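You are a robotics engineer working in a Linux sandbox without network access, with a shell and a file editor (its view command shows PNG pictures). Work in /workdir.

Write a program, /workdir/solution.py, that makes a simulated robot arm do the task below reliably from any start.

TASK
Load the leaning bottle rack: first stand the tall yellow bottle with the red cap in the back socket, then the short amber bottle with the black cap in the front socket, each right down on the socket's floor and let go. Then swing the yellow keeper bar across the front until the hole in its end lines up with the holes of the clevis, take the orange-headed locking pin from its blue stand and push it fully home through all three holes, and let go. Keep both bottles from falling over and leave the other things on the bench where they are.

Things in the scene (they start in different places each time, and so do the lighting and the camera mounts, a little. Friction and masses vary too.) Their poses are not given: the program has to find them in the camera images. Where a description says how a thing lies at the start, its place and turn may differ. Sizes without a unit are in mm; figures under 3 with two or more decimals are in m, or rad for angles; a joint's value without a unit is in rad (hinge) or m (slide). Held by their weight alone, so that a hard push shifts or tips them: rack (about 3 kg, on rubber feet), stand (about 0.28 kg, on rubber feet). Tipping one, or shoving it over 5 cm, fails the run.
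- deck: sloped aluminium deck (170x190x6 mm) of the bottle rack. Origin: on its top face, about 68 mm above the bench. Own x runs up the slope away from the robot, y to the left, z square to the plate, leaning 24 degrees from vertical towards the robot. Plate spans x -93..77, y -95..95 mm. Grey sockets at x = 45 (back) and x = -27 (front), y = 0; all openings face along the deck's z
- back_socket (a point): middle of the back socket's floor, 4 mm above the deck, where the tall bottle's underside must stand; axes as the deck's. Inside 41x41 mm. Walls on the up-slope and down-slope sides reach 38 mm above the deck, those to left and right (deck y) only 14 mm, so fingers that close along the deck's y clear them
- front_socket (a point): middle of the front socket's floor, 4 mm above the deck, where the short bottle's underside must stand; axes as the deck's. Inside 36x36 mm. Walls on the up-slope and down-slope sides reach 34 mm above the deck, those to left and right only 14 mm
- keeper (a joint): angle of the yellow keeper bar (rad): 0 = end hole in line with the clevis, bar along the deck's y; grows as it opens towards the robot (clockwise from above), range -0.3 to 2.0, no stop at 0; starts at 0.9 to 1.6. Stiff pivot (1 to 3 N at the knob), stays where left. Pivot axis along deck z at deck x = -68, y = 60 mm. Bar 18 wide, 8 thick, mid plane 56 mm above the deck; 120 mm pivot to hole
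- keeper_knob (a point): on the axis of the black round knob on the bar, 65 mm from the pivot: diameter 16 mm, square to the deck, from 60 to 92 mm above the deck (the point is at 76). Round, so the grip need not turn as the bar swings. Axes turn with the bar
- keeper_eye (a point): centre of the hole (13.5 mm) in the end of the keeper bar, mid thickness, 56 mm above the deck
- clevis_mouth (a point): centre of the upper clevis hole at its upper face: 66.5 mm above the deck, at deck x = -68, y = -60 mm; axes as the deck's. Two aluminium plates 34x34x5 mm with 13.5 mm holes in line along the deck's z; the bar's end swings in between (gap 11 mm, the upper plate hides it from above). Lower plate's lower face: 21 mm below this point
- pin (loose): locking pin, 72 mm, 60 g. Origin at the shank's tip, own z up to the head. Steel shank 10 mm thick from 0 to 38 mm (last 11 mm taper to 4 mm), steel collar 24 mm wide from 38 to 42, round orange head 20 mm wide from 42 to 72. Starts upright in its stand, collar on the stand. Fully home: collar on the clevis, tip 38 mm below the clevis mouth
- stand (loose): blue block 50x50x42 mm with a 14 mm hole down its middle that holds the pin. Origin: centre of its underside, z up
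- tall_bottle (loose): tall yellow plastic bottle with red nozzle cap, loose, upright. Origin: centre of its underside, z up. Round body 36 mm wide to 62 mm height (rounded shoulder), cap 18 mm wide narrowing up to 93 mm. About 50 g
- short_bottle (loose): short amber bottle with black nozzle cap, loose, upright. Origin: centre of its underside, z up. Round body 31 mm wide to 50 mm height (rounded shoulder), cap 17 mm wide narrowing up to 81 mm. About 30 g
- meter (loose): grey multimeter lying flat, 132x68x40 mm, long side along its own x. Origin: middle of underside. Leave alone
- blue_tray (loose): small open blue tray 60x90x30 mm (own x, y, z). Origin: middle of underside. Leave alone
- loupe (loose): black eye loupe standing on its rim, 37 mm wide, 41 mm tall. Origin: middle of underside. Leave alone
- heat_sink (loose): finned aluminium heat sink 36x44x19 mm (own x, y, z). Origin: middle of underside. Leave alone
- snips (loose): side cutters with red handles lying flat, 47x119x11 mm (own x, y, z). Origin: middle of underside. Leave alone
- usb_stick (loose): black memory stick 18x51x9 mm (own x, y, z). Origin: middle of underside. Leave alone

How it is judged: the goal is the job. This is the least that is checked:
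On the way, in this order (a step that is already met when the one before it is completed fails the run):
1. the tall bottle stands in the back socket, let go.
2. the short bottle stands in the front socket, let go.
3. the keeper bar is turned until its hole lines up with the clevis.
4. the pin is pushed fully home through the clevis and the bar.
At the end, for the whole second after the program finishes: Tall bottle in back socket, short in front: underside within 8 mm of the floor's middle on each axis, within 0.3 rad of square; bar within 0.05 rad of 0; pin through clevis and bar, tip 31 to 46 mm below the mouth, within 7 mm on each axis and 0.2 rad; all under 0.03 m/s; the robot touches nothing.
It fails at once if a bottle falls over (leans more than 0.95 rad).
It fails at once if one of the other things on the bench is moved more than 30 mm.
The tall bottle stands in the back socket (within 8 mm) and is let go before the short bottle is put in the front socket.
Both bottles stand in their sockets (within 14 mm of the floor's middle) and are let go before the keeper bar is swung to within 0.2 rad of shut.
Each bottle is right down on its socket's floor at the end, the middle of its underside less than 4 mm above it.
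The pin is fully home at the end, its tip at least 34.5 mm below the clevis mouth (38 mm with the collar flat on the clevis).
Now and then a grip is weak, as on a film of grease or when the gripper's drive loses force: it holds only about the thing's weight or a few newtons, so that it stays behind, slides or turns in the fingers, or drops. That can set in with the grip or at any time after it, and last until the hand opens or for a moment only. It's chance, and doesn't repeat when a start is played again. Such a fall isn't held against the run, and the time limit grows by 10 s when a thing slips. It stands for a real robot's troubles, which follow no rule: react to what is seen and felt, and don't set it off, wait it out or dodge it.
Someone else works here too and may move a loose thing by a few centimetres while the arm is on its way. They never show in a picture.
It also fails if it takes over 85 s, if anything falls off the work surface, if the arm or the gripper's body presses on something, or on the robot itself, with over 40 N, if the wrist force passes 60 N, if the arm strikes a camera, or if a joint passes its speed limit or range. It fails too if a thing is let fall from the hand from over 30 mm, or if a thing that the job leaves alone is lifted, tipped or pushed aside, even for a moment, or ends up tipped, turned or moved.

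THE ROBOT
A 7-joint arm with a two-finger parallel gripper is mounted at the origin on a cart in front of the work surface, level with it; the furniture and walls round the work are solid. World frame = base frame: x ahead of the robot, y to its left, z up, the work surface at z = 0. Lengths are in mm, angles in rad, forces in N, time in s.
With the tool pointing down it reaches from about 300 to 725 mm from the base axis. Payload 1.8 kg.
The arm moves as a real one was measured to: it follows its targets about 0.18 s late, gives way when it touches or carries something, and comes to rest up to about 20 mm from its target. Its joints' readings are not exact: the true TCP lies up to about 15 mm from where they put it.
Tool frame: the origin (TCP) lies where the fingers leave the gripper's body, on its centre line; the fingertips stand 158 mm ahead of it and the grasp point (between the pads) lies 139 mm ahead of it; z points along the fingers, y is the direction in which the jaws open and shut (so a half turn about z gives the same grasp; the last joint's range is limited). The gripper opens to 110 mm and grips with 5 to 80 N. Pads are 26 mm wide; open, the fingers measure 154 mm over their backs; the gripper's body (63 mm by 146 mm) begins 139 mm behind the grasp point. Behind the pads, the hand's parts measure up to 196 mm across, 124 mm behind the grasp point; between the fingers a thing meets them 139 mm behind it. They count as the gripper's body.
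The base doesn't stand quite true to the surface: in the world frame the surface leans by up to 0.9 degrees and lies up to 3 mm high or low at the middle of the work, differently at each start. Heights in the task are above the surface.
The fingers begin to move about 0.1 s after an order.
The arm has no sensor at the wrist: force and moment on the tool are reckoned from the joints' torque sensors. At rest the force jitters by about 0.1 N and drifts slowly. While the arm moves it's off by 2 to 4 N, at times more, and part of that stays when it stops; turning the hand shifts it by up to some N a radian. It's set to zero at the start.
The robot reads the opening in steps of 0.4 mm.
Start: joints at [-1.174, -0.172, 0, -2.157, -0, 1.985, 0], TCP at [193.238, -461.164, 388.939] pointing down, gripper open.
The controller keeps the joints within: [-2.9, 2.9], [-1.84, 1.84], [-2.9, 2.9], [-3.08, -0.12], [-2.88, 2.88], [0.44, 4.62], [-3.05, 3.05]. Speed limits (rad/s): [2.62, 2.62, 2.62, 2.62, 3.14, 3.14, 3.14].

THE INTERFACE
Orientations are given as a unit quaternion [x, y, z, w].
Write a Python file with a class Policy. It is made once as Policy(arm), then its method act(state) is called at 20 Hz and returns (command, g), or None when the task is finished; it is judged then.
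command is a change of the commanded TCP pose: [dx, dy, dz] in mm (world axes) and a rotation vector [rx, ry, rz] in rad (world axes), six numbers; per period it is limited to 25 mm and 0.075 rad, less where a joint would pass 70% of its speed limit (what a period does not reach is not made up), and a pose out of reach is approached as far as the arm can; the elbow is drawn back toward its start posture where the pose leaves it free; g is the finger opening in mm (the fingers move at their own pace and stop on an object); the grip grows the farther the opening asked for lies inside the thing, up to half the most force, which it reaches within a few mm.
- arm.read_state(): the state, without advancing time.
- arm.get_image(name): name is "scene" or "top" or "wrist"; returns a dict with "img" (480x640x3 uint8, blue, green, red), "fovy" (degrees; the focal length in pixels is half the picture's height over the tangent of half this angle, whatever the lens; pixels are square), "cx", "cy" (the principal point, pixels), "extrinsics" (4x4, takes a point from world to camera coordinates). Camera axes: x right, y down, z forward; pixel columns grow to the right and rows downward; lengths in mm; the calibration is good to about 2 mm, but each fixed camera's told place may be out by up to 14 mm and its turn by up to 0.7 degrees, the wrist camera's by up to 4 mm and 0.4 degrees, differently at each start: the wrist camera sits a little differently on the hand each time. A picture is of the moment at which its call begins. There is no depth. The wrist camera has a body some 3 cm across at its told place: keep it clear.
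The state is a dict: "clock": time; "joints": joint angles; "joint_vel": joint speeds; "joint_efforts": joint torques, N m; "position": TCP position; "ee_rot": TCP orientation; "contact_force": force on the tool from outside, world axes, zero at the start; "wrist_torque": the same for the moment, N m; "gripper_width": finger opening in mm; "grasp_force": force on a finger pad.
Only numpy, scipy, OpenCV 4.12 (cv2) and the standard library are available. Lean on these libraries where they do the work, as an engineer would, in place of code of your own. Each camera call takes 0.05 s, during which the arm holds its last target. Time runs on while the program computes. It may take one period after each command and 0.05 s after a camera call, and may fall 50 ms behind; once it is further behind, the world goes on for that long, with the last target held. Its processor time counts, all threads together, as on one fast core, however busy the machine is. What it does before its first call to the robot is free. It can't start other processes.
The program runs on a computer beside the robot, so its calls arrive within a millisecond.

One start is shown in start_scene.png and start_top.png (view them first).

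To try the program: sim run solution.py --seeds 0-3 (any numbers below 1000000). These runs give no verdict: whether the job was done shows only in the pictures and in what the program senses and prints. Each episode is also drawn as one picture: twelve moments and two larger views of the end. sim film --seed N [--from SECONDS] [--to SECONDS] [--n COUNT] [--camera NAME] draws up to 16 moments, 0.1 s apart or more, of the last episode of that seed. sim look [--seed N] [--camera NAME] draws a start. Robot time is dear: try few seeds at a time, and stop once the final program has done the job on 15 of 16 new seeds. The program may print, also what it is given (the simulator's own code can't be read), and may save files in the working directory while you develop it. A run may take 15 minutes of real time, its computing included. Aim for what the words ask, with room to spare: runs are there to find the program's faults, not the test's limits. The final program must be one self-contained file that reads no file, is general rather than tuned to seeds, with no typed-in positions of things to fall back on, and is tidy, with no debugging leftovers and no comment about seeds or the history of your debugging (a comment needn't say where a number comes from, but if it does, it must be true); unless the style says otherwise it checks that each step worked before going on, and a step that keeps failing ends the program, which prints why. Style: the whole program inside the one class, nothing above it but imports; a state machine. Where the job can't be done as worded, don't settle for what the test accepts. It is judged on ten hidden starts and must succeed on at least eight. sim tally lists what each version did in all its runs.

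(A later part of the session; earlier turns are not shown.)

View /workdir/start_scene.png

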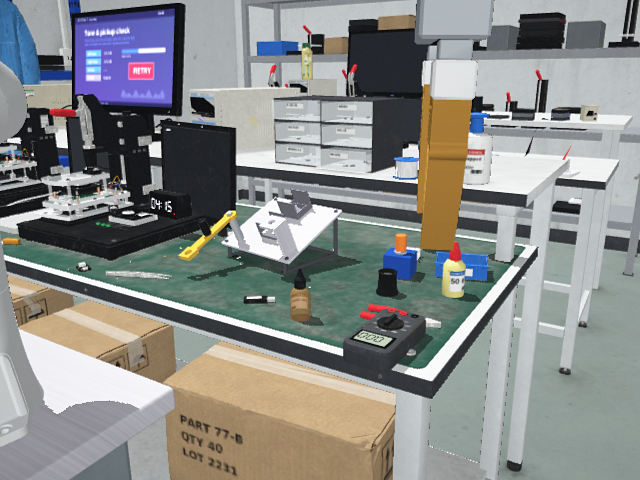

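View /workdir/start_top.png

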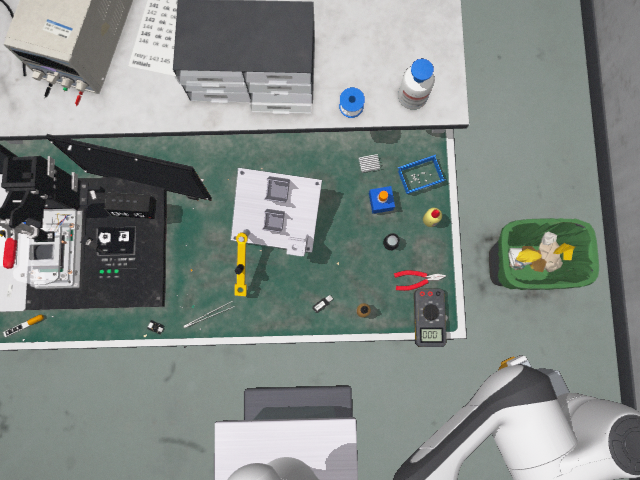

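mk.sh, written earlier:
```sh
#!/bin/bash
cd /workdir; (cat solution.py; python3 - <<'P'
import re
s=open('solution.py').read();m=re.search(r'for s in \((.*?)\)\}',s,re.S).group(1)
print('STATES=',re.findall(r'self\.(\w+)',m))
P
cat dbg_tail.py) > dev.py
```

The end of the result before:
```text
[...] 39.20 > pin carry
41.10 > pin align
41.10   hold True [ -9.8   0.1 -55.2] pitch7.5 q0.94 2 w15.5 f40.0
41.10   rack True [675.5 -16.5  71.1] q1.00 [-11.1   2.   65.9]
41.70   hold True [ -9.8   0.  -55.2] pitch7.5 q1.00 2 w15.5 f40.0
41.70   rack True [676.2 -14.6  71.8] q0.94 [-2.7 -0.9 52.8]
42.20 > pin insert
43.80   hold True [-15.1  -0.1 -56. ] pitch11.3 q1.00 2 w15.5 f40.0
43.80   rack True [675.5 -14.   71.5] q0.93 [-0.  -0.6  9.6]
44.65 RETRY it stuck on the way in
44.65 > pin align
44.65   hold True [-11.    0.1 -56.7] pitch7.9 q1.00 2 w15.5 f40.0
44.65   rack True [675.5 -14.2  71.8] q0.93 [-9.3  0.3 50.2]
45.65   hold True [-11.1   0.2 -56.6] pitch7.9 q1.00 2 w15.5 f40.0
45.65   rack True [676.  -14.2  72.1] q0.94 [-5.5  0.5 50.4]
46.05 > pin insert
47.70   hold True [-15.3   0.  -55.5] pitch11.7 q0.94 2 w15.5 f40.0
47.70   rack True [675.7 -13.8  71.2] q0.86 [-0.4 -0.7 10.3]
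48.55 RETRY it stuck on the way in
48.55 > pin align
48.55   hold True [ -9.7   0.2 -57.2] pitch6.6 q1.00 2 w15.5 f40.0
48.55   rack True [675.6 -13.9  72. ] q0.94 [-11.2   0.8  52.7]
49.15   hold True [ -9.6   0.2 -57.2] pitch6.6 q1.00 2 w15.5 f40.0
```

```bash
cd /workdir && cat solution.py
```

```bash
cd /workdir && cat d/r4711.txt | tail -60; cat inj_tail.py; cat dbg_tail.py; cat mk.sh; cat zoom.py tr.py
```

```text
from collections import Counter, deque
from types import SimpleNamespace

import cv2
import numpy as np
from scipy.optimize import least_squares
from scipy.spatial.transform import Rotation


class Policy:
    """Loads the leaning rack with two bottles, shuts its keeper bar and pins it.

    A state machine: each state is a generator that yields once per control period and
    returns the name of the next state. Things are found roughly by the top camera, then
    exactly by fitting the outlines of their known shapes to the wrist camera's picture.

    Poses are 4x4 matrices, in mm and rad. The "hand" frame lies midway between the
    fingertips, with z back along the fingers, y along the jaws and x towards the camera.
    """

    PERIOD = 0.05
    FINGER_LENGTH = 158.0
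    DECK_HEIGHT = 68.0
    DECK_LEAN = np.radians(24)
    PIVOT = (-68.0, 60.0, 0.0)
    KNOB_RADIUS = 65.0
    HOVER_HEIGHT = 140.0         # of the fingertips, when looking for a thing
    CARRY_HEIGHT = 118.0         # of a carried thing's underside
    SHUT = 5.0                   # opening ordered for a full grip
    FIRM_GRIP = 28.0             # pad force below which a grip counts as weak
    MAX_TRIES = 5

    # The arm: links as (offset, rise, quarter turns of twist); rough masses and their centres by link;
    # stiffness, damping and friction in SI units, fitted to recorded motions.
    LINKS = ((0, 333, 0), (0, 0, -1), (0, 316, 1), (82.5, 0, 1), (-82.5, 384, -1), (0, 0, 1), (88, 0, 1))
    FLANGE = 107.0
    MASSES = {2: (3.2, (28, 39, -67)), 3: (3.6, (-53, 104, 27)), 4: (2.9, (30, 10, -20)), 6: (2.1, (0, 0, 125))}
    JOINT_STIFFNESS = (33, 27, 50, 18, 38, 23, 12)
    JOINT_DAMPING = (3.8, 6.1, 5.4, 4.3, 3.7, 2.0, 1.25)
    JOINT_FRICTION = (0.7, 0.92, 0.6, 0.7, 0.8, 0.74, 0.5)
    TOOL_STIFFNESS = (340, 340, 340, 16.5, 16.5, 16.5)
    TOOL_DAMPING = (35, 35, 35, 2.4, 2.4, 2.4)
    ELBOW_PULL = (0, 0, 0.73, 0, 0.44, 0, 0)
    KP, KI, KD = 3.0, 2.2, 0.3   # servo gains

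    # Each colour: loose HSV bounds (a hue above 180 wraps round), and weights on the logarithms
    # of blue, green and red for a contrast that falls by at least 1 across its outline.
    COLOURS = {
        "finger": ((10, 95, 30), (24, 255, 255), (-4, 0, 4)),
        "lemon": ((21, 45, 50), (42, 190, 255), (-8, 8, 0)),
        "red": ((166, 100, 50), (187, 255, 255), (0, -4, 4)),
        "amber": ((4, 25, 40), (32, 200, 255), (-12, 0, 12)),
        "black": ((0, 0, 0), (180, 255, 80), (-2, -2, -2)),
        "orange": ((5, 120, 60), (29, 255, 255), (0, -7, 7)),
        "yellow": ((19, 100, 70), (33, 255, 255), (-4, 4, 0)),
        "white": ((0, 0, 90), (180, 38, 255), (1.4, 1.4, 1.4)),
        "steel": ((0, 0, 60), (180, 80, 255), (-4, 0, 4)),
    }

    def __init__(self, arm):
        cv2.setNumThreads(1)
        self.arm = arm
        self.tcp_to_hand = self.pose((0, 0, self.FINGER_LENGTH), (np.pi, 0, 0))

        # A shape is a list of (convex point cloud, colour), nearest the camera first; a part
        # without a colour only hides others. middle: height of the thing's coloured patch; base: height of
        # its origin over the bench; grip: height of the fingertips on it; seat: its origin on the deck when
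        # home; entry: height over the seat at which it enters; press: how far the reference is driven on
        # past a stop; rim: what hides it from the camera when it is home.
        self.tall = SimpleNamespace(
            name="tall bottle", width=36, height=93, colour="lemon", middle=40, base=0,
            grip=24, opening=58, seat=(45, 0, 4), entry=34, press=6,
            rim=[(self.box((65.5, 68.5), (-24, 24), (0, 38)), None)],
            shape=[(self.lathe((9, 62), (8.8, 74), (2.5, 93)), "red"),
                   (self.lathe((16.5, 0), (18, 1.5), (18, 52), (15.3, 57), (12.5, 60), (9, 62)), "lemon")])
        self.short = SimpleNamespace(
            name="short bottle", width=31, height=81, colour="amber", middle=28, base=0,
            grip=19, opening=53, seat=(-27, 0, 4), entry=30, press=6,
            rim=[(self.box((-9, -6), (-21, 21), (0, 34)), None)],
            shape=[(self.lathe((8.5, 50), (8.5, 63), (1.2, 81)), "black"),
                   (self.lathe((14, 0), (15.5, 1.5), (15.5, 40), (13, 45), (10.5, 48), (8.5, 50)), "amber")])
        self.pin = SimpleNamespace(
            name="pin", width=20, height=72, colour="orange", middle=57, base=4,
            grip=49, opening=44, seat=(-68, -60, 28.5), entry=38, press=11, rim=[],
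            shape=[(self.lathe((9.9, 42), (9.9, 69.5), (8.5, 72)), "orange"),
                   (self.lathe((12.1, 38.5), (12.1, 42)), "steel"),
                   (self.lathe((2, 0), (5, 11), (5, 38)), None)])
        self.keeper = SimpleNamespace(
            name="keeper", angle=0.0,
            shape=[(self.lathe((8, 60), (8, 92)) + (0, -self.KNOB_RADIUS, 0), "black"),
                   (self.lathe((12.5, 52), (12.5, 63)), None),
                   (self.box((-12, 12), (-132, -108), (52, 60)), None),
                   (self.box((-9, 9), (-110, 0), (52, 60)), "yellow")])
        self.clevis = [(self.box((-85, -51), (-83, -43), (45.5, 66.5)), None)]
        self.plate = [(self.box((-93, 77), (-95, 95), (-6, 0)), "white")]

        self.jobs = deque([self.tall, self.short, self.keeper, self.pin])
        self.loaded = []
        self.tries = Counter()
        self.mount = np.eye(4)       # correction of the wrist camera's told pose
        self.deck = None             # rack's deck in the world
        self.bench = 0.0             # height of the bench as the arm reckons it
        self.spot = None             # thing to be picked, in the world
        self.hold = None             # thing being carried, in the hand
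        self.yaw = 0.0               # turn of the hand for the pick
        self.nudge = 0.0             # after a miss, the pin is aimed down and up the slope in turn

        self.state = self.hand = None
        self.ref = self.trail = None  # pose wanted of the hand, and its last few values
        self.sent = None             # pose commanded so far
        self.bias = np.zeros(6)      # the servo's integral term
        self.free = np.eye(6)        # directions in which the servo works off its error
        self.lag_error = np.zeros(6)  # from the hand to where it should be by now
        self.clock = 0.0
        self.opening = 110.0
        self.machine = self.run()

    # ------------------------------------------------------------------ state machine

    def act(self, state):
        self.sense(state)
        if self.ref is None:
            self.sent = self.hand
            self.rest(self.hand)
        try:
            next(self.machine)
        except StopIteration:
            return None
        return self.servo(), self.opening

    def run(self):
        states = {s.__name__: s for s in (
            self.survey, self.find, self.approach, self.descend, self.grasp, self.lift, self.put_back,
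            self.carry, self.align, self.insert, self.release, self.inspect,
            self.reach_knob, self.swing, self.check_keeper)}
        name = "survey"
        while name in states:
            self.free = np.eye(6)
            name = yield from states[name]()
        print("Rack loaded and locked." if name == "done" else "Stopped with the job unfinished.")

    @property
    def job(self):
        return self.jobs[0]

    def retry(self, state, why):
        """Name the state to go on with after a failed step, unless it has failed too often."""
        self.tries[self.job.name, why] += 1
        if self.tries[self.job.name, why] >= self.MAX_TRIES:
            print(f"Giving up on the {self.job.name}: {why}, {self.MAX_TRIES} times.")
            return "failed"
        print(f"{self.clock:.1f} s, {self.job.name}: {why}; trying again.")
        return state

    def next_job(self):
        self.jobs.popleft()
        if not self.jobs:
            return "done"
        return "reach_knob" if self.job is self.keeper else "find"

    def survey(self):
        """Calibrate the wrist camera on the fingers and find the rack from above."""
        yield
        if not self.calibrate(self.look("wrist")):
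            return self.retry("survey", "the fingers are not clear in the wrist picture")
        if not self.find_rack(self.look("top")):
            return self.retry("survey", "the rack is not seen from above")
        return "find"

    def find(self):
        """Find the next thing from above and choose the way to turn the jaws."""
        yield
        view = self.look("top")
        self.spot = self.locate(view)
        if self.spot is None:
            yield from self.stand_aside()
            return self.retry("find", "not seen from above")
        self.yaw = self.choose_yaw(view, self.bearing(self.spot))
        return "approach"

    def approach(self):
        """Hover over the thing and find it exactly."""
        self.opening = 100.0
        hover = self.pose((*self.spot[:2, 3], self.HOVER_HEIGHT), (0, 0, self.yaw))
        yield from self.travel(hover)
        yield from self.wait(0.2)
        view = self.look("wrist")
        spot = self.locate(view)
        if spot is None:
            yield from self.stand_aside()
            return self.retry("find", "not seen from the wrist")
        self.spot = spot
        self.yaw = self.choose_yaw(view, self.yaw)
        return "descend"

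    def descend(self):
        """Lower the open fingers round the thing in stages, looking after each."""
        job = self.job
        self.opening = job.opening
        for height, slack in ((job.height + 10, 3.0), (job.grip + 20, 2.0), (job.grip, 2.0)):
            yield from self.move(self.grasp_pose(height))
            yield from self.settle(slack)
            if not self.follow():
                return self.retry("approach", "it has been moved")
        return "grasp"

    def grasp(self):
        """Close the fingers and feel whether they grip firmly."""
        job = self.job
        yield from self.move(self.grasp_pose(job.grip))
        yield from self.settle(1.2)
        self.bench = self.spot[2, 3] - job.base
        self.hold = self.in_hand(self.spot)
        self.rest(self.ref)
        yield from self.jaws(job.width + 3)
        yield from self.jaws(self.SHUT)
        yield from self.wait(0.1)
        if self.firm():
            return "lift"
        yield from self.jaws(job.opening)
        return self.regrasp("the grip is weak")

    def lift(self):
        """Raise the thing a little, see that it comes along, and raise it clear of its neighbours."""
        low, slid = self.ref, self.hold[2, 3] - 4
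        yield from self.move(self.pose((0, 0, 12)) @ low)
        yield from self.wait(0.2)
        if not (self.firm() and self.see_hold(self.look("wrist")) and self.hold[2, 3] > slid):
            return "put_back"
        for _ in self.move(self.pose((0, 0, self.CARRY_HEIGHT - self.job.base)) @ low, accel=800):
            if not self.firm():
                return "put_back"
            yield
        return "carry"

    def put_back(self):
        """Lower a slipping thing to where it stood, to take a fresh grip."""
        job = self.job
        yield from self.brake()
        if not (self.holding() and self.see_hold(self.look("wrist"))):
            return (yield from self.dropped())
        down = self.pose(self.spot[:3, 3], (0, 0, self.yaw)) @ np.linalg.inv(self.hold)
        self.free[2, 2] = 0
        for _ in self.move(self.pose((0, 0, -1)) @ down, accel=400):
            if self.lag_error[2] < -6:
                break
            yield
        yield from self.wait(0.2)
        yield from self.jaws(job.opening)
        self.rest(self.hand)
        return self.regrasp("it slipped when lifted")

    def carry(self):
        """Take the thing to above its place on the rack."""
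        for _ in self.move(self.seat_pose(100 - self.job.seat[2]), accel=800):
            if not self.holding():
                return (yield from self.dropped())
            yield
        yield from self.wait(0.2)
        return "align"

    def align(self):
        """Bring the thing over its opening, seeing it and the rack in the same pictures."""
        job = self.job
        for height, slack in ((job.entry + 14, 2.0), (job.entry + 7, 1.0)):
            view = self.look("wrist")
            if not (self.holding() and self.see_hold(view)):
                return (yield from self.dropped())
            if not self.see_rack(view):
                return self.retry("align", "the rack is not clear in the wrist picture")
            yield from self.move(self.seat_pose(height))
            yield from self.settle(slack)
        return "insert"

    def insert(self):
        """Slide the thing in along the deck's normal until it bears on something."""
        job = self.job
        axis = self.deck[:3, 2]
        rest = self.state["contact_force"] @ axis
        self.free[:3, :3] -= np.outer(axis, axis)
        height, speed = self.from_seat(self.ref @ self.hold)[2], 0.0
        while -self.lag_error[:3] @ axis < job.press and self.state["contact_force"] @ axis - rest < 18:
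            speed += np.clip((45 if job.entry - 4 > height > 6 else 25) - speed, -10, 10)
            height -= speed * self.PERIOD
            if height < -25:
                break
            self.ref = self.seat_pose(height)
            yield
        yield from self.wait(0.1)
        if not self.holding():
            return (yield from self.dropped())
        view = self.look("wrist")
        self.hide(view, self.deck, job.rim)
        self.see_hold(view)
        self.see_rack(view)
        if self.from_seat(self.hand @ self.hold)[2] < 5:
            return "release"
        self.free = np.eye(6)
        if job is self.pin:
            self.nudge = -self.nudge or -3.0
        yield from self.move(self.ref @ self.pose((0, 0, job.entry + 15 - height)))
        yield from self.wait(0.2)
        return self.retry("align", "it stuck on the way in")

    def release(self):
        """Ease off, let go and draw back along the deck's normal."""
        axis = self.deck[:3, 2]
        self.rest(self.pose(axis * max((self.hand - self.ref)[:3, 3] @ axis - 2, 0)) @ self.ref)
        yield from self.wait(0.05)
        yield from self.jaws(self.job.width + 16)
        self.hold = None
        self.free = np.eye(6)
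        clear = self.job.height + 22 - self.from_seat(self.ref)[2]
        yield from self.move(self.pose(axis * max(clear, 0)) @ self.ref)
        return "inspect"

    def inspect(self):
        """See that the thing, now let go, is down in its place."""
        yield from self.wait(0.15)
        view = self.look("wrist")
        self.see_rack(view)
        self.hide(view, self.deck, self.job.rim)
        spot = self.track(view, self.deck @ self.pose(self.job.seat), lean=0.06)
        if spot is None or np.abs(self.from_seat(spot)).max() > 8 or self.from_seat(spot)[2] > 5:
            return self.retry("find", "not seen in its place")
< truncated lines 326-626 >
...  self.mount = self.pose(x[:3], x[3:]) @ self.mount
        return quality > 0.6

    def find_rack(self, view):
        """Take the deck to be the pale patch within reach that fits its outline, then find the bar on it."""
        best = 0.5
        for patch in self.pale_patches(view):
            plan = self.on_plane(view, patch[:, 0], self.DECK_HEIGHT)[:, :2]
            centre, size, degrees = cv2.minAreaRect(plan.astype(np.float32))
            if not (130 < min(size) and max(size) < 240 and self.in_reach(centre)):
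                continue
            yaw = np.radians((degrees + 45) % 90 - 45)

            def place(x):
                return self.leaning((centre[0] + x[0], centre[1] + x[1], self.DECK_HEIGHT), yaw + x[2])

            x, quality = self.fit(view, self.plate, place, (30, 30, 0.2), (10, 4, 2))
            if quality > best:
                best, self.deck = quality, place(x)
        if self.deck is not None:
            self.keeper.angle = self.scan_keeper(view)
        return self.deck is not None

    @staticmethod
    def pale_patches(view):
        """Contours of pale areas, at several brightnesses, with and without bridging shadows."""
        hsv = cv2.cvtColor(view.image, cv2.COLOR_BGR2HSV)
        for brightness in (175, 145, 110):
            pale = cv2.inRange(hsv, (0, 0, brightness), (180, 38, 255))
            pale = cv2.morphologyEx(pale, cv2.MORPH_OPEN, np.ones((5, 5), np.uint8))
            for mask in (pale, cv2.morphologyEx(pale, cv2.MORPH_CLOSE, np.ones((1, 27), np.uint8))):
                yield from cv2.findContours(mask, cv2.RETR_EXTERNAL, cv2.CHAIN_APPROX_SIMPLE)[0]

    def scan_keeper(self, view):
        """The angle at which most of the bar's centre line falls on yellow."""
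        angles = np.arange(-0.3, 2.0, 0.02)
        line = np.array([(x, -y, 60) for x in (-6, 0, 6) for y in range(20, 125, 5)])
        pixels = np.array([self.project(view, self.deck @ self.bar_pose(a), line) for a in angles])
        hits = self.coloured(self.sample(view.image, pixels), "yellow").sum(1)
        return angles[hits >= 0.9 * hits.max()].mean()

    def see_rack(self, view):
        """Refine the deck's pose on its outline."""
        shape = list(self.clevis)
        shape += [(self.moved(self.bar_pose(self.keeper.angle), part), None) for part, _ in self.keeper.shape]
        shape += [(part + thing.seat, None) for thing in self.loaded for part, _ in thing.shape]
        shape += self.plate
        level = self.leaning(self.deck[:3, 3], np.arctan2(-self.deck[0, 1], self.deck[1, 1]))
        for reaches in ((12, 4, 2), (45, 25, 10, 4, 2)):
            x, quality = self.fit(view, shape, lambda x: level @ self.pose(x[:3], x[3:]),
                                  (30, 30, 15, 0.015, 0.015, 0.05), reaches, spacing=6)
            if quality > 0.7:
                self.deck = level @ self.pose(x[:3], x[3:])
                return True
        return False

    def see_keeper(self, view):
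        """Measure the bar's angle on the outlines of the bar and its knob."""
        start = self.scan_keeper(view)
        self.hide(view, self.deck, self.clevis)
        x, quality = self.fit(view, self.keeper.shape, lambda x: self.deck @ self.bar_pose(start + x[0]),
                              (0.1,), (8, 3, 2))
        if quality > 0.4:
            self.keeper.angle = start + x[0]
        return quality > 0.4

    def locate(self, view):
        """Search the picture for the present job's thing, standing on the bench."""
        job = self.job
        mask = self.coloured(view.image, job.colour) & (view.hidden == 0)
        mask &= cv2.cvtColor(view.image, cv2.COLOR_BGR2HSV)[..., 1] > 60
        _, _, stats, centres = cv2.connectedComponentsWithStats(mask.astype(np.uint8))
        base = job.base + (self.bench if view.wrist else 0)
        spread, reaches, best = ((20, 20, 8), (12, 5, 2), 0.45) if view.wrist else ((20, 20, 1), (3, 2), 0.35)
        found = None
        for area, point in zip(stats[1:, cv2.CC_STAT_AREA], self.on_plane(view, centres[1:], base + job.middle)):
            scale = view.focal / (view.extrinsics @ (*point, 1))[2]
            if not (0.2 < area / (job.width * scale) ** 2 < 3 and self.in_reach(point)):
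                continue
            if np.abs(np.linalg.solve(self.deck, (*point, 1))[:2]).max() < 95:
                continue
            guess = self.pose((*point[:2], base))
            x, quality = self.fit(view, job.shape, lambda x: guess @ self.pose(x), spread, reaches, spacing=2)
            if quality > best and self.top_share(view, guess @ self.pose(x)) > 0.35:
                best, found = quality, guess @ self.pose(x)
        return found

    def top_share(self, view, spot):
        """The share of the thing's cap or head that shows the right colour."""
        part, colour = self.job.shape[0]
        inside = self.project(view, spot, (part + part.mean(0)) / 2)
        return self.coloured(self.sample(view.image, inside[None]), colour).mean()

    def track(self, view, spot, lean=0.012):
        """Refine the pose of the present job's thing, which stands at about the given pose."""
        x, quality = self.fit(view, self.job.shape, lambda x: spot @ self.pose(x[:3], (*x[3:], 0)),
                              (10, 10, 3, lean, lean), (9, 4, 2), spacing=2)
        return spot @ self.pose(x[:3], (*x[3:], 0)) if quality > 0.45 else None

    def see_hold(self, view):
        """Measure how the thing sits in the fingers, searching widely if it has slid or turned."""
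        pads = self.pose((0, 0, self.job.grip + 12))
        # Steel shows against the blue stand, but not against the rack.
        shape = [(part, None if colour == "steel" else colour) for part, colour in self.job.shape]

        def hold(x):
            return self.pose(x[:3]) @ self.hold @ pads @ self.pose(turn=(x[3], x[4], 0)) @ np.linalg.inv(pads)

        def fit(spread, reaches, start=None):
            return self.fit(view, shape, lambda x: self.hand @ hold(x), spread, reaches, start, spacing=2)

        x, quality = fit((0.3, 0.5, 0.15, 0.001, 0.001), (3, 2))
        loose = (6, 1, 15, 0.005, 0.3)
        fits = [fit(loose, (8, 4, 2))]
        if max(quality, fits[0][1]) < 0.55:
            fits += [fit(loose, (12, 5, 2), (0, 0, slide, 0, turn))
                     for slide in (0, -12, -24, 12) for turn in (0, -0.3, 0.3)]
        slipped = max(fits, key=lambda result: result[1])
        if slipped[1] > quality + 0.12:
            x, quality = slipped
        if quality < 0.45:
            return False
        self.hold = hold(x)
        self.hide(view, self.hand @ self.hold, self.job.shape)
        return True

    def choose_yaw(self, view, preferred):
        """The turn of the hand that keeps the open fingers clear of the thing's neighbours."""
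        job = self.job
        if job is self.pin:  # its head stands above everything near it
            return preferred
        hsv = cv2.cvtColor(view.image, cv2.COLOR_BGR2HSV)
        mat = float(np.percentile(hsv[..., 2][view.hidden == 0], 60))
        dark, pale = ((0, 0, 0), (180, 255, 0.42 * mat)), ((0, 0, min(1.45 * mat, 215)), (180, 30, 255))
        blue, warm = ((100, 110, 40), (130, 255, 255)), ((0, 70, 50), (40, 255, 255))
        clutter = np.bitwise_or.reduce([cv2.inRange(hsv, np.float64(low), np.float64(high))
                                        for low, high in (dark, pale, blue, warm)])
        own = view.hidden.copy()
        for part, _ in job.shape:
            self.paint(own, self.outline(view, self.spot, part)[2], 7)
        clutter[cv2.dilate(own, np.ones((9, 9) if view.wrist else (1, 1), np.uint8)) > 0] = 0
        clutter = cv2.morphologyEx(clutter, cv2.MORPH_OPEN, np.ones((7, 7) if view.wrist else (2, 2), np.uint8))
        room = cv2.distanceTransform(~clutter, cv2.DIST_L2, 3) * (view.extrinsics @ self.spot)[2, 3] / view.focal
        points = np.array([(x, side * (job.opening / 2 + y), job.grip + z) for x in (-13, 0, 13) for side in (-1, 1)
                           for y, z in ((0, 0), (7, 8), (15, 23), (22, 38))])
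        yaws = np.r_[preferred, self.bearing(self.spot) + np.arange(-1.6, 1.61, 0.2)]
        pixels = np.array([self.project(view, self.pose(self.spot[:3, 3], (0, 0, yaw)), points) for yaw in yaws])
        clearance = np.minimum(self.sample(room, pixels).min(1), 10 if view.wrist else 25)
        return yaws[np.argmax(clearance - 4 * np.abs(yaws - preferred))]

    # ------------------------------------------------------------------ outline fitting

    def fit(self, view, shape, place, spread, reaches, start=None, spacing=4):
        """Find the parameters x for which the shape's outline at place(x) lies on edges in the picture.

        spread is the expected size of each parameter; reaches are the search distances, in
        pixels, of successive rounds. Returns x and the share of the visible outline that matched.
        """
        spread = np.array(spread, float)
        x = np.zeros(len(spread)) if start is None else np.array(start) / spread
        for reach in reaches:
            points, normals, edges, visible = self.match(view, place(x * spread), shape, reach, spacing)
            if len(points) < 8:
                return x * spread, 0.0

            def misses(x):
                return ((self.project(view, place(x * spread), points) - edges) * normals).sum(1)

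            def residuals(x):
                miss = misses(x) / max(0.5, reach / 4)
                return np.r_[np.sign(miss) * np.sqrt(np.log1p(miss ** 2)), x]

            x = least_squares(residuals, x, method="lm", xtol=1e-3, ftol=1e-3, max_nfev=60).x
        return x * spread, np.sum(np.abs(misses(x)) < 1) / visible

    def match(self, view, pose, shape, reach, spacing):
        """Pair the visible outline points of a shape with edges in the picture."""
        hidden = view.hidden.copy()
        pairs, visible = [np.zeros((0, 7))], 0
        for part, colour in shape:
            points, normals, polygon = self.outline(view, pose, part, spacing)
            pixels = self.project(view, pose, points)
            seen = ((pixels > 3) & (pixels < (636, 476))).all(1)
            seen[seen] = hidden[tuple(np.round(pixels[seen, ::-1]).astype(int).T)] == 0
            if colour and seen.any():
                offsets, found = self.find_edges(view, pixels[seen], normals[seen], colour, reach)
                pairs.append(np.c_[points[seen], normals[seen], pixels[seen] + offsets[:, None] * normals[seen]][found])
                visible += seen.sum()
            self.paint(hidden, polygon, 3)
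        pairs = np.vstack(pairs)
        return pairs[:, :3], pairs[:, 3:5], pairs[:, 5:], visible

    def find_edges(self, view, pixels, normals, colour, reach):
        """Offsets along the normals to the best edge that has the colour on its inner side only."""
        steps = np.arange(-reach - 3, reach + 4.0)
        strips = self.sample(view.image, pixels[:, None] + steps[:, None] * normals[:, None])
        inside = self.coloured(strips, colour)[:, 1:-5]
        tone = np.log(strips + 8.0) @ self.COLOURS[colour][2]
        contrast = tone[:, 1:-5] - tone[:, 5:-1]
        slope = np.linalg.norm(strips[:, 2:].astype(np.float32) - strips[:, :-2], axis=2)
        before, here, after = slope[:, 1:-3], slope[:, 2:-2], slope[:, 3:-1]
        peaks = (here >= before) & (here > after) & (here > 8) & inside & (contrast > 1)
        score = peaks * np.sqrt(np.clip(contrast, 0, 5) * np.sqrt(here)) * np.exp(-0.5 * (steps[3:-3] / reach) ** 2)
        best = np.arange(len(score)), score.argmax(1)
        bend = np.minimum(before[best] - 2 * here[best] + after[best], -1e-3)
        return steps[3:-3][best[1]] + 0.5 * (before[best] - after[best]) / bend, score[best] > 0

    def outline(self, view, pose, part, spacing=50):
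        """Evenly spaced points of a convex part's silhouette, their outward normals, and its polygon."""
        pixels = np.clip(self.project(view, pose, part), -3000, 3000)
        ring = cv2.convexHull(pixels.astype(np.float32), returnPoints=False)[:, 0]
        ring = np.r_[ring, ring[0]]
        sides = np.diff(pixels[ring], axis=0)
        lengths = np.linalg.norm(sides, axis=1) + 1e-9
        corners = np.r_[0, np.cumsum(lengths)]
        along = np.arange(spacing / 2, corners[-1], spacing)
        side = np.searchsorted(corners, along) - 1
        share = ((along - corners[side]) / lengths[side])[:, None]
        points = part[ring[side]] * (1 - share) + part[ring[side + 1]] * share
        return points, sides[side, ::-1] * (1, -1) / lengths[side, None], pixels[ring[:-1]]

    def coloured(self, image, colour):
        hsv = cv2.cvtColor(image, cv2.COLOR_BGR2HSV)
        low, high, _ = self.COLOURS[colour]
        mask = cv2.inRange(hsv, low, high)
        if high[0] > 180:
            mask |= cv2.inRange(hsv, (0, *low[1:]), (high[0] - 180, *high[1:]))
        return mask > 0

    @staticmethod
    def paint(mask, polygon, border):
        polygon = np.round(polygon).astype(np.int32)
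        cv2.fillConvexPoly(mask, polygon, 1)
        cv2.polylines(mask, [polygon], True, 1, border)

    @staticmethod
    def sample(image, pixels):
        return cv2.remap(image, pixels.astype(np.float32), None, cv2.INTER_LINEAR, borderMode=cv2.BORDER_REPLICATE)

    # ------------------------------------------------------------------ geometry

    def project(self, view, pose, points):
        local = self.moved(view.extrinsics @ pose, points)
        return local[:, :2] / local[:, 2:] * view.focal + view.centre

    @staticmethod
    def on_plane(view, pixels, height):
        """World points at the given height that appear at the pixels."""
        camera = np.linalg.inv(view.extrinsics)
        rays = np.c_[(pixels - view.centre) / view.focal, np.ones(len(pixels))] @ camera[:3, :3].T
        return camera[:3, 3] + rays * (height - camera[2, 3]) / rays[:, 2:]

    @staticmethod
    def pose(place=(0, 0, 0), turn=(0, 0, 0)):
        pose = np.eye(4)
        pose[:3, :3] = cv2.Rodrigues(np.array(turn, float))[0]
        pose[:3, 3] = place
        return pose

    @staticmethod
    def moved(pose, points):
        return points @ pose[:3, :3].T + pose[:3, 3]

    @staticmethod
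    def gap(a, b):
        """Shift and rotation vector, in world axes, from pose a to pose b."""
        return np.r_[b[:3, 3] - a[:3, 3], Rotation.from_matrix(b[:3, :3] @ a[:3, :3].T).as_rotvec()]

    def shifted(self, pose, gap):
        result = self.pose(pose[:3, 3] + gap[:3], gap[3:])
        result[:3, :3] = result[:3, :3] @ pose[:3, :3]
        return result

    @staticmethod
    def lathe(*profile):
        """Points of a round body from its (radius, height) pairs."""
        angles = np.linspace(0, 2 * np.pi, 32, endpoint=False)
        return np.array([(r * np.cos(a), r * np.sin(a), z) for r, z in profile for a in angles])

    @staticmethod
    def box(xs, ys, zs):
        return np.array([(x, y, z) for x in xs for y in ys for z in zs], float)
```

```text
31.35 > pin find
31.45   locate (array([ 553.5, -310.3,    4. ]), array([0., 0., 1.])) [1.0, 0.0, 0.3]
31.45 > pin approach
34.30   locate (array([ 555.7, -322.7,   -3.2]), array([0., 0., 1.])) [1.0]
34.30 > pin descend
35.10   track (array([ 555.7, -320.9,   -2.5]), array([ -0.8,   2.5, -80.4]), '') q1.00
35.55   track (array([ 555.8, -320.7,   -1.9]), array([  0.5,  -0.2, -68.3]), '') q1.00
36.05   track (array([ 555.9, -320.2,   -1.3]), array([  0.6,   0. , -47.7]), '') q0.98
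36.05 > pin grasp
37.05 > pin lift
37.55   hold True [  0.5   0.5 -48.3] pitch0.1 q1.00 2 w17.0 f40.9
38.50 > pin carry
40.35 > pin align
40.35   hold True [-11.4   0.1 -55.5] pitch9.3 q1.00 2 w14.7 f40.0
40.35   rack True [636.   38.8  70.4] q1.00 [-12.4   0.1  65.1]
40.95   hold True [-11.4   0.1 -55.5] pitch9.3 q1.00 2 w14.7 f40.0
40.95   rack True [635.9  41.8  71.6] q0.95 [-2.4 -2.9 52.5]
41.40 > pin insert
42.70   hold True [-18.7  -0.  -57.5] pitch14.2 q1.00 2 w15.1 f40.0
42.70   rack True [635.8  42.7  70.9] q0.96 [-1.  -0.5 10.3]
43.50 RETRY it stuck on the way in
43.50 > pin align
43.50   hold True [-12.9   0.1 -59.2] pitch9.2 q1.00 2 w14.7 f40.0
43.50   rack True [636.1  42.2  71.4] q0.97 [-10.6  -0.3  49.4]
43.90   hold True [-13.    0.2 -59.2] pitch9.2 q1.00 2 w14.7 f40.0
43.90   rack True [636.2  41.9  71.3] q0.94 [-3.2  1.5 51.4]
44.55 > pin insert
46.20   hold True [-18.6   0.1 -60.6] pitch13.1 q1.00 2 w15.1 f40.0
46.20   rack True [635.5  42.7  70.7] q0.95 [-0.6 -1.3  7.1]
47.05 RETRY it stuck on the way in
47.05 > pin align
47.05   hold True [-12.3   0.3 -60.8] pitch8.0 q1.00 2 w14.7 f40.0
47.05   rack True [636.2  42.2  71.3] q0.97 [-17.9  -0.6  48.6]
47.90   hold True [-12.2   0.3 -60.8] pitch8.0 q1.00 2 w14.7 f40.0
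47.90   rack True [635.9  41.3  71.5] q0.93 [ 2.2  2.3 50.4]
48.70 > pin insert
50.00   hold True [-19.8   0.2 -62. ] pitch13.5 q1.00 2 w15.1 f40.0
50.00   rack True [635.8  42.4  71. ] q0.93 [-1.7 -0.7  6. ]
50.80 RETRY it stuck on the way in
50.80 > pin align
50.80   hold True [-13.6   0.4 -62.3] pitch8.5 q1.00 2 w15.1 f40.0
50.80   rack True [636.2  41.7  70.9] q0.95 [-4.   0.7 53.9]
51.15   hold True [-13.6   0.4 -62.3] pitch8.5 q1.00 2 w15.1 f40.0
51.15   rack True [636.2  41.9  71. ] q0.94 [-3.9 -0.2 49.1]
51.55 > pin insert
53.35   hold True [-18.2   0.3 -62.7] pitch12.0 q1.00 2 w15.1 f40.0
53.35   rack True [635.5  42.6  70.6] q0.92 [-0.7 -0.6  5.2]
54.25 RETRY it stuck on the way in
54.25 > pin align
54.25   hold True [-13.    0.5 -63.4] pitch7.6 q1.00 2 w15.1 f40.0
54.25   rack True [636.2  42.1  71.2] q0.97 [-18.5  -0.3  48.4]
54.75   hold True [-13.    0.5 -63.4] pitch7.6 q1.00 2 w15.1 f40.0
54.75   rack True [636.   41.4  71. ] q0.95 [ 1.9  1.  48. ]
55.45 > pin insert
56.80   hold True [-19.8   0.3 -64. ] pitch12.7 q1.00 2 w15.1 f40.0
56.80   rack True [635.3  42.3  71.2] q0.93 [-1.6 -1.   3.5]
56.80 > pin release
57.65 > pin inspect
57.80   rack True [636.   41.7  70.7] q0.96 
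57.80   track (array([553.4, -11.6,  66.9]), array([-29.7,  -0.1, -93.3]), array([-4.2, -0.1,  1. ])) q0.65

Dbg=Policy
class Policy(Dbg):
    def act(s,st):
        r=super().act(st)
        if not hasattr(s,'cnt'): s.cnt=Counter()
        if r is not None and s.jobs:
            s.cnt[s.job.name,s.cur]+=1;n=s.cnt[s.job.name,s.cur]
            for j,c,a,l,w in INJ:
                if (j,c)==(s.job.name,s.cur) and a<=n<a+l: return r[0],s.job.width+w
        return r

import pickle, time as _t
Base = Policy
np.set_printoptions(precision=1, suppress=True, linewidth=200)
class Policy(Base):
    def __init__(s, arm):
        s.views=[]; s.log=[]; s.cur=''; s.tag=None; s.lines=[]
        for n in [k for k,f in vars(Base).items() if k in STATES]:
            def mk(n):
                f=getattr(Base,n)
                def g():
                    s.cur=n; s.say('>',s.job.name,n)
                    return (yield from f(s))
                g.__name__=n; return g
            setattr(s,n,mk(n))
        super().__init__(arm)
    def say(s,*a): s.lines.append(f"{s.state['clock']:.2f} "+' '.join(str(x) for x in a))
    def look(s,c):
        v=super().look(c); v.t=s.state['clock']; v.cur=s.cur; v.fits=[]; v.hand=s.hand; v.st=s.state; v.hidden0=v.hidden.copy(); v.job=s.job.name
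        v.pre=dict(deck=s.deck,hold=s.hold,spot=s.spot,angle=s.keeper.angle,bench=s.bench,loaded=[t.name for t in s.loaded]); s.views.append(v)
        if c=='top' and s.tag is None: s.tag='%04d'%(abs(v.extrinsics[:3,3].sum())*1000%10000); print('tag',s.tag)
        return v
    def fit(s,view,shape,place,*a,**k):
        x,q=super().fit(view,shape,place,*a,**k); view.fits.append((shape,place(x),q)); return x,q
    def see_rack(s,v):
        r=super().see_rack(v); s.say('  rack',r,s.deck[:3,3],'q%.2f'%v.fits[-1][2], '' if s.hold is None else s.from_seat(s.hand@s.hold)); return r
    def see_hold(s,v,*a,**k):
        n=len(v.fits); r=super().see_hold(v,*a,**k); s.say('  hold',r,s.hold[:3,3],'pitch%.1f'%np.degrees(np.arctan2(s.hold[0,2],s.hold[2,2])),'q%.2f'%max(f[2] for f in v.fits[n:]),len(v.fits)-n,'w%.1f f%.1f'%(s.state['gripper_width'],s.state['grasp_force'])); return r
    def see_keeper(s,v):
        r=super().see_keeper(v); s.say('  keeper',r,'%.3f'%s.keeper.angle,'q%.2f'%v.fits[-1][2]); return r
    def track(s,v,*a,**k):
        r=super().track(v,*a,**k); s.say('  track',None if r is None else (r[:3,3],np.linalg.solve(s.hand,r)[:3,3],s.from_seat(r) if s.cur=='inspect' else ''),'q%.2f'%v.fits[-1][2]); return r
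    def locate(s,v,*a,**k):
        r=super().locate(v,*a,**k); s.say('  locate',None if r is None else (r[:3,3],r[:3,2]),[round(float(f[2]),2) for f in v.fits]); return r
    def sample(s,im,px):
        r=Base.sample(im,px)
        if im.ndim==2: s.room=r.min(1)
        return r
    def choose_yaw(s,v,pref):
        s.room=None;y=super().choose_yaw(v,pref)
        if s.room is not None: s.say('  yaw %.2f (pref %.2f)'%(y,pref),s.room.round().astype(int))
        return y
    def retry(s,st,why):
        s.say('RETRY',why); return super().retry(st,why)
    def dump(s):
        for v in s.views: v.hidden=None
        pickle.dump((s.views,s.log,s.lines),open(f'/workdir/d/r{s.tag}.pkl','wb')); open(f'/workdir/d/r{s.tag}.txt','w').write('\n'.join(s.lines)+'\n')
    def act(s,st):
        try: r=super().act(st)
        except Exception:
            s.dump(); raise
        s.log.append((st,s.hand,s.ref,s.bias.copy(),s.lag_error,s.cur,s.opening,s.deck,s.hold,s.job.name if s.jobs else ''))
        w=s.hold is not None and s.cur in('lift','carry','align','insert') and st['grasp_force']<28
        if w!=getattr(s,'wk',False): s.wk=w; print('   ~ %.2f %s force %.1f width %.1f'%(st['clock'],s.cur,st['grasp_force'],st['gripper_width']))
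        if r is None: s.dump()
        elif len(s.log)%20==0 and s.tag: open(f'/workdir/d/r{s.tag}.txt','w').write('\n'.join(s.lines)+'\n')
        return r
#!/bin/bash
cd /workdir; (cat solution.py; python3 - <<'P'
import re
s=open('solution.py').read();m=re.search(r'for s in \((.*?)\)\}',s,re.S).group(1)
print('STATES=',re.findall(r'self\.(\w+)',m))
P
cat dbg_tail.py) > dev.py
import sys,pickle,cv2,numpy as np
from solution import Policy
p=Policy(None);views,log,lines=pickle.load(open(f'd/r{sys.argv[1]}.pkl','rb'));t0,t1=float(sys.argv[2]),float(sys.argv[3])
ims=[]
for v in views:
    if t0<=v.t<=t1 and v.wrist and v.fits:
        S=6;im=cv2.resize(v.image,None,fx=S,fy=S,interpolation=cv2.INTER_CUBIC);raw=im.copy()
        sh,T,q=max([f for f in v.fits if len(f[0])<4 and f[0][0][1]!='finger'],key=lambda f:f[2])
        for P,c in sh: cv2.polylines(im,[np.round(((p.outline(v,T,P)[2]+.5)*S-.5)*16).astype(np.int32)],True,(255,0,255),1,cv2.LINE_AA,4)
        v.hidden=v.hidden0
        for e in p.match(v,T,sh,3,2)[2]: cv2.circle(im,tuple(((e+.5)*S).astype(int).tolist()),2,(0,255,0),-1)
        c=(p.project(v,T,np.array([[0,0,45.]]))[0]*S).astype(int)
        ims.append(np.vstack([i[c[1]-330:c[1]+390,c[0]-210:c[0]+210] for i in(raw,im)]))
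cv2.imwrite('v.png',np.hstack(ims[:4]))
import sys,pickle,numpy as np
from solution import Policy
np.set_printoptions(precision=1,suppress=True,linewidth=220,sign=' ',floatmode='fixed')
views,log,lines=pickle.load(open(f'd/r{sys.argv[1]}.pkl','rb'));t0,t1=float(sys.argv[2]),float(sys.argv[3]);k=int(sys.argv[4]) if len(sys.argv)>4 else 1
for st,h,r,b,e,cur,o,deck,hold,job in log[::k]:
    if t0<=st['clock']<=t1:
        R=r[:3,:3].T
        print('%.2f'%st['clock'],cur[:7],'pos',h[:3,3] if h[2,2]>.98 else np.linalg.solve(deck,h)[:3,3],'err',R@e[:3],np.degrees(R@e[3:]),'bias',R@b[:3],'F',R@st['contact_force'],'w %.1f %.1f f %.1f'%(o,st['gripper_width'],st['grasp_force']))
```

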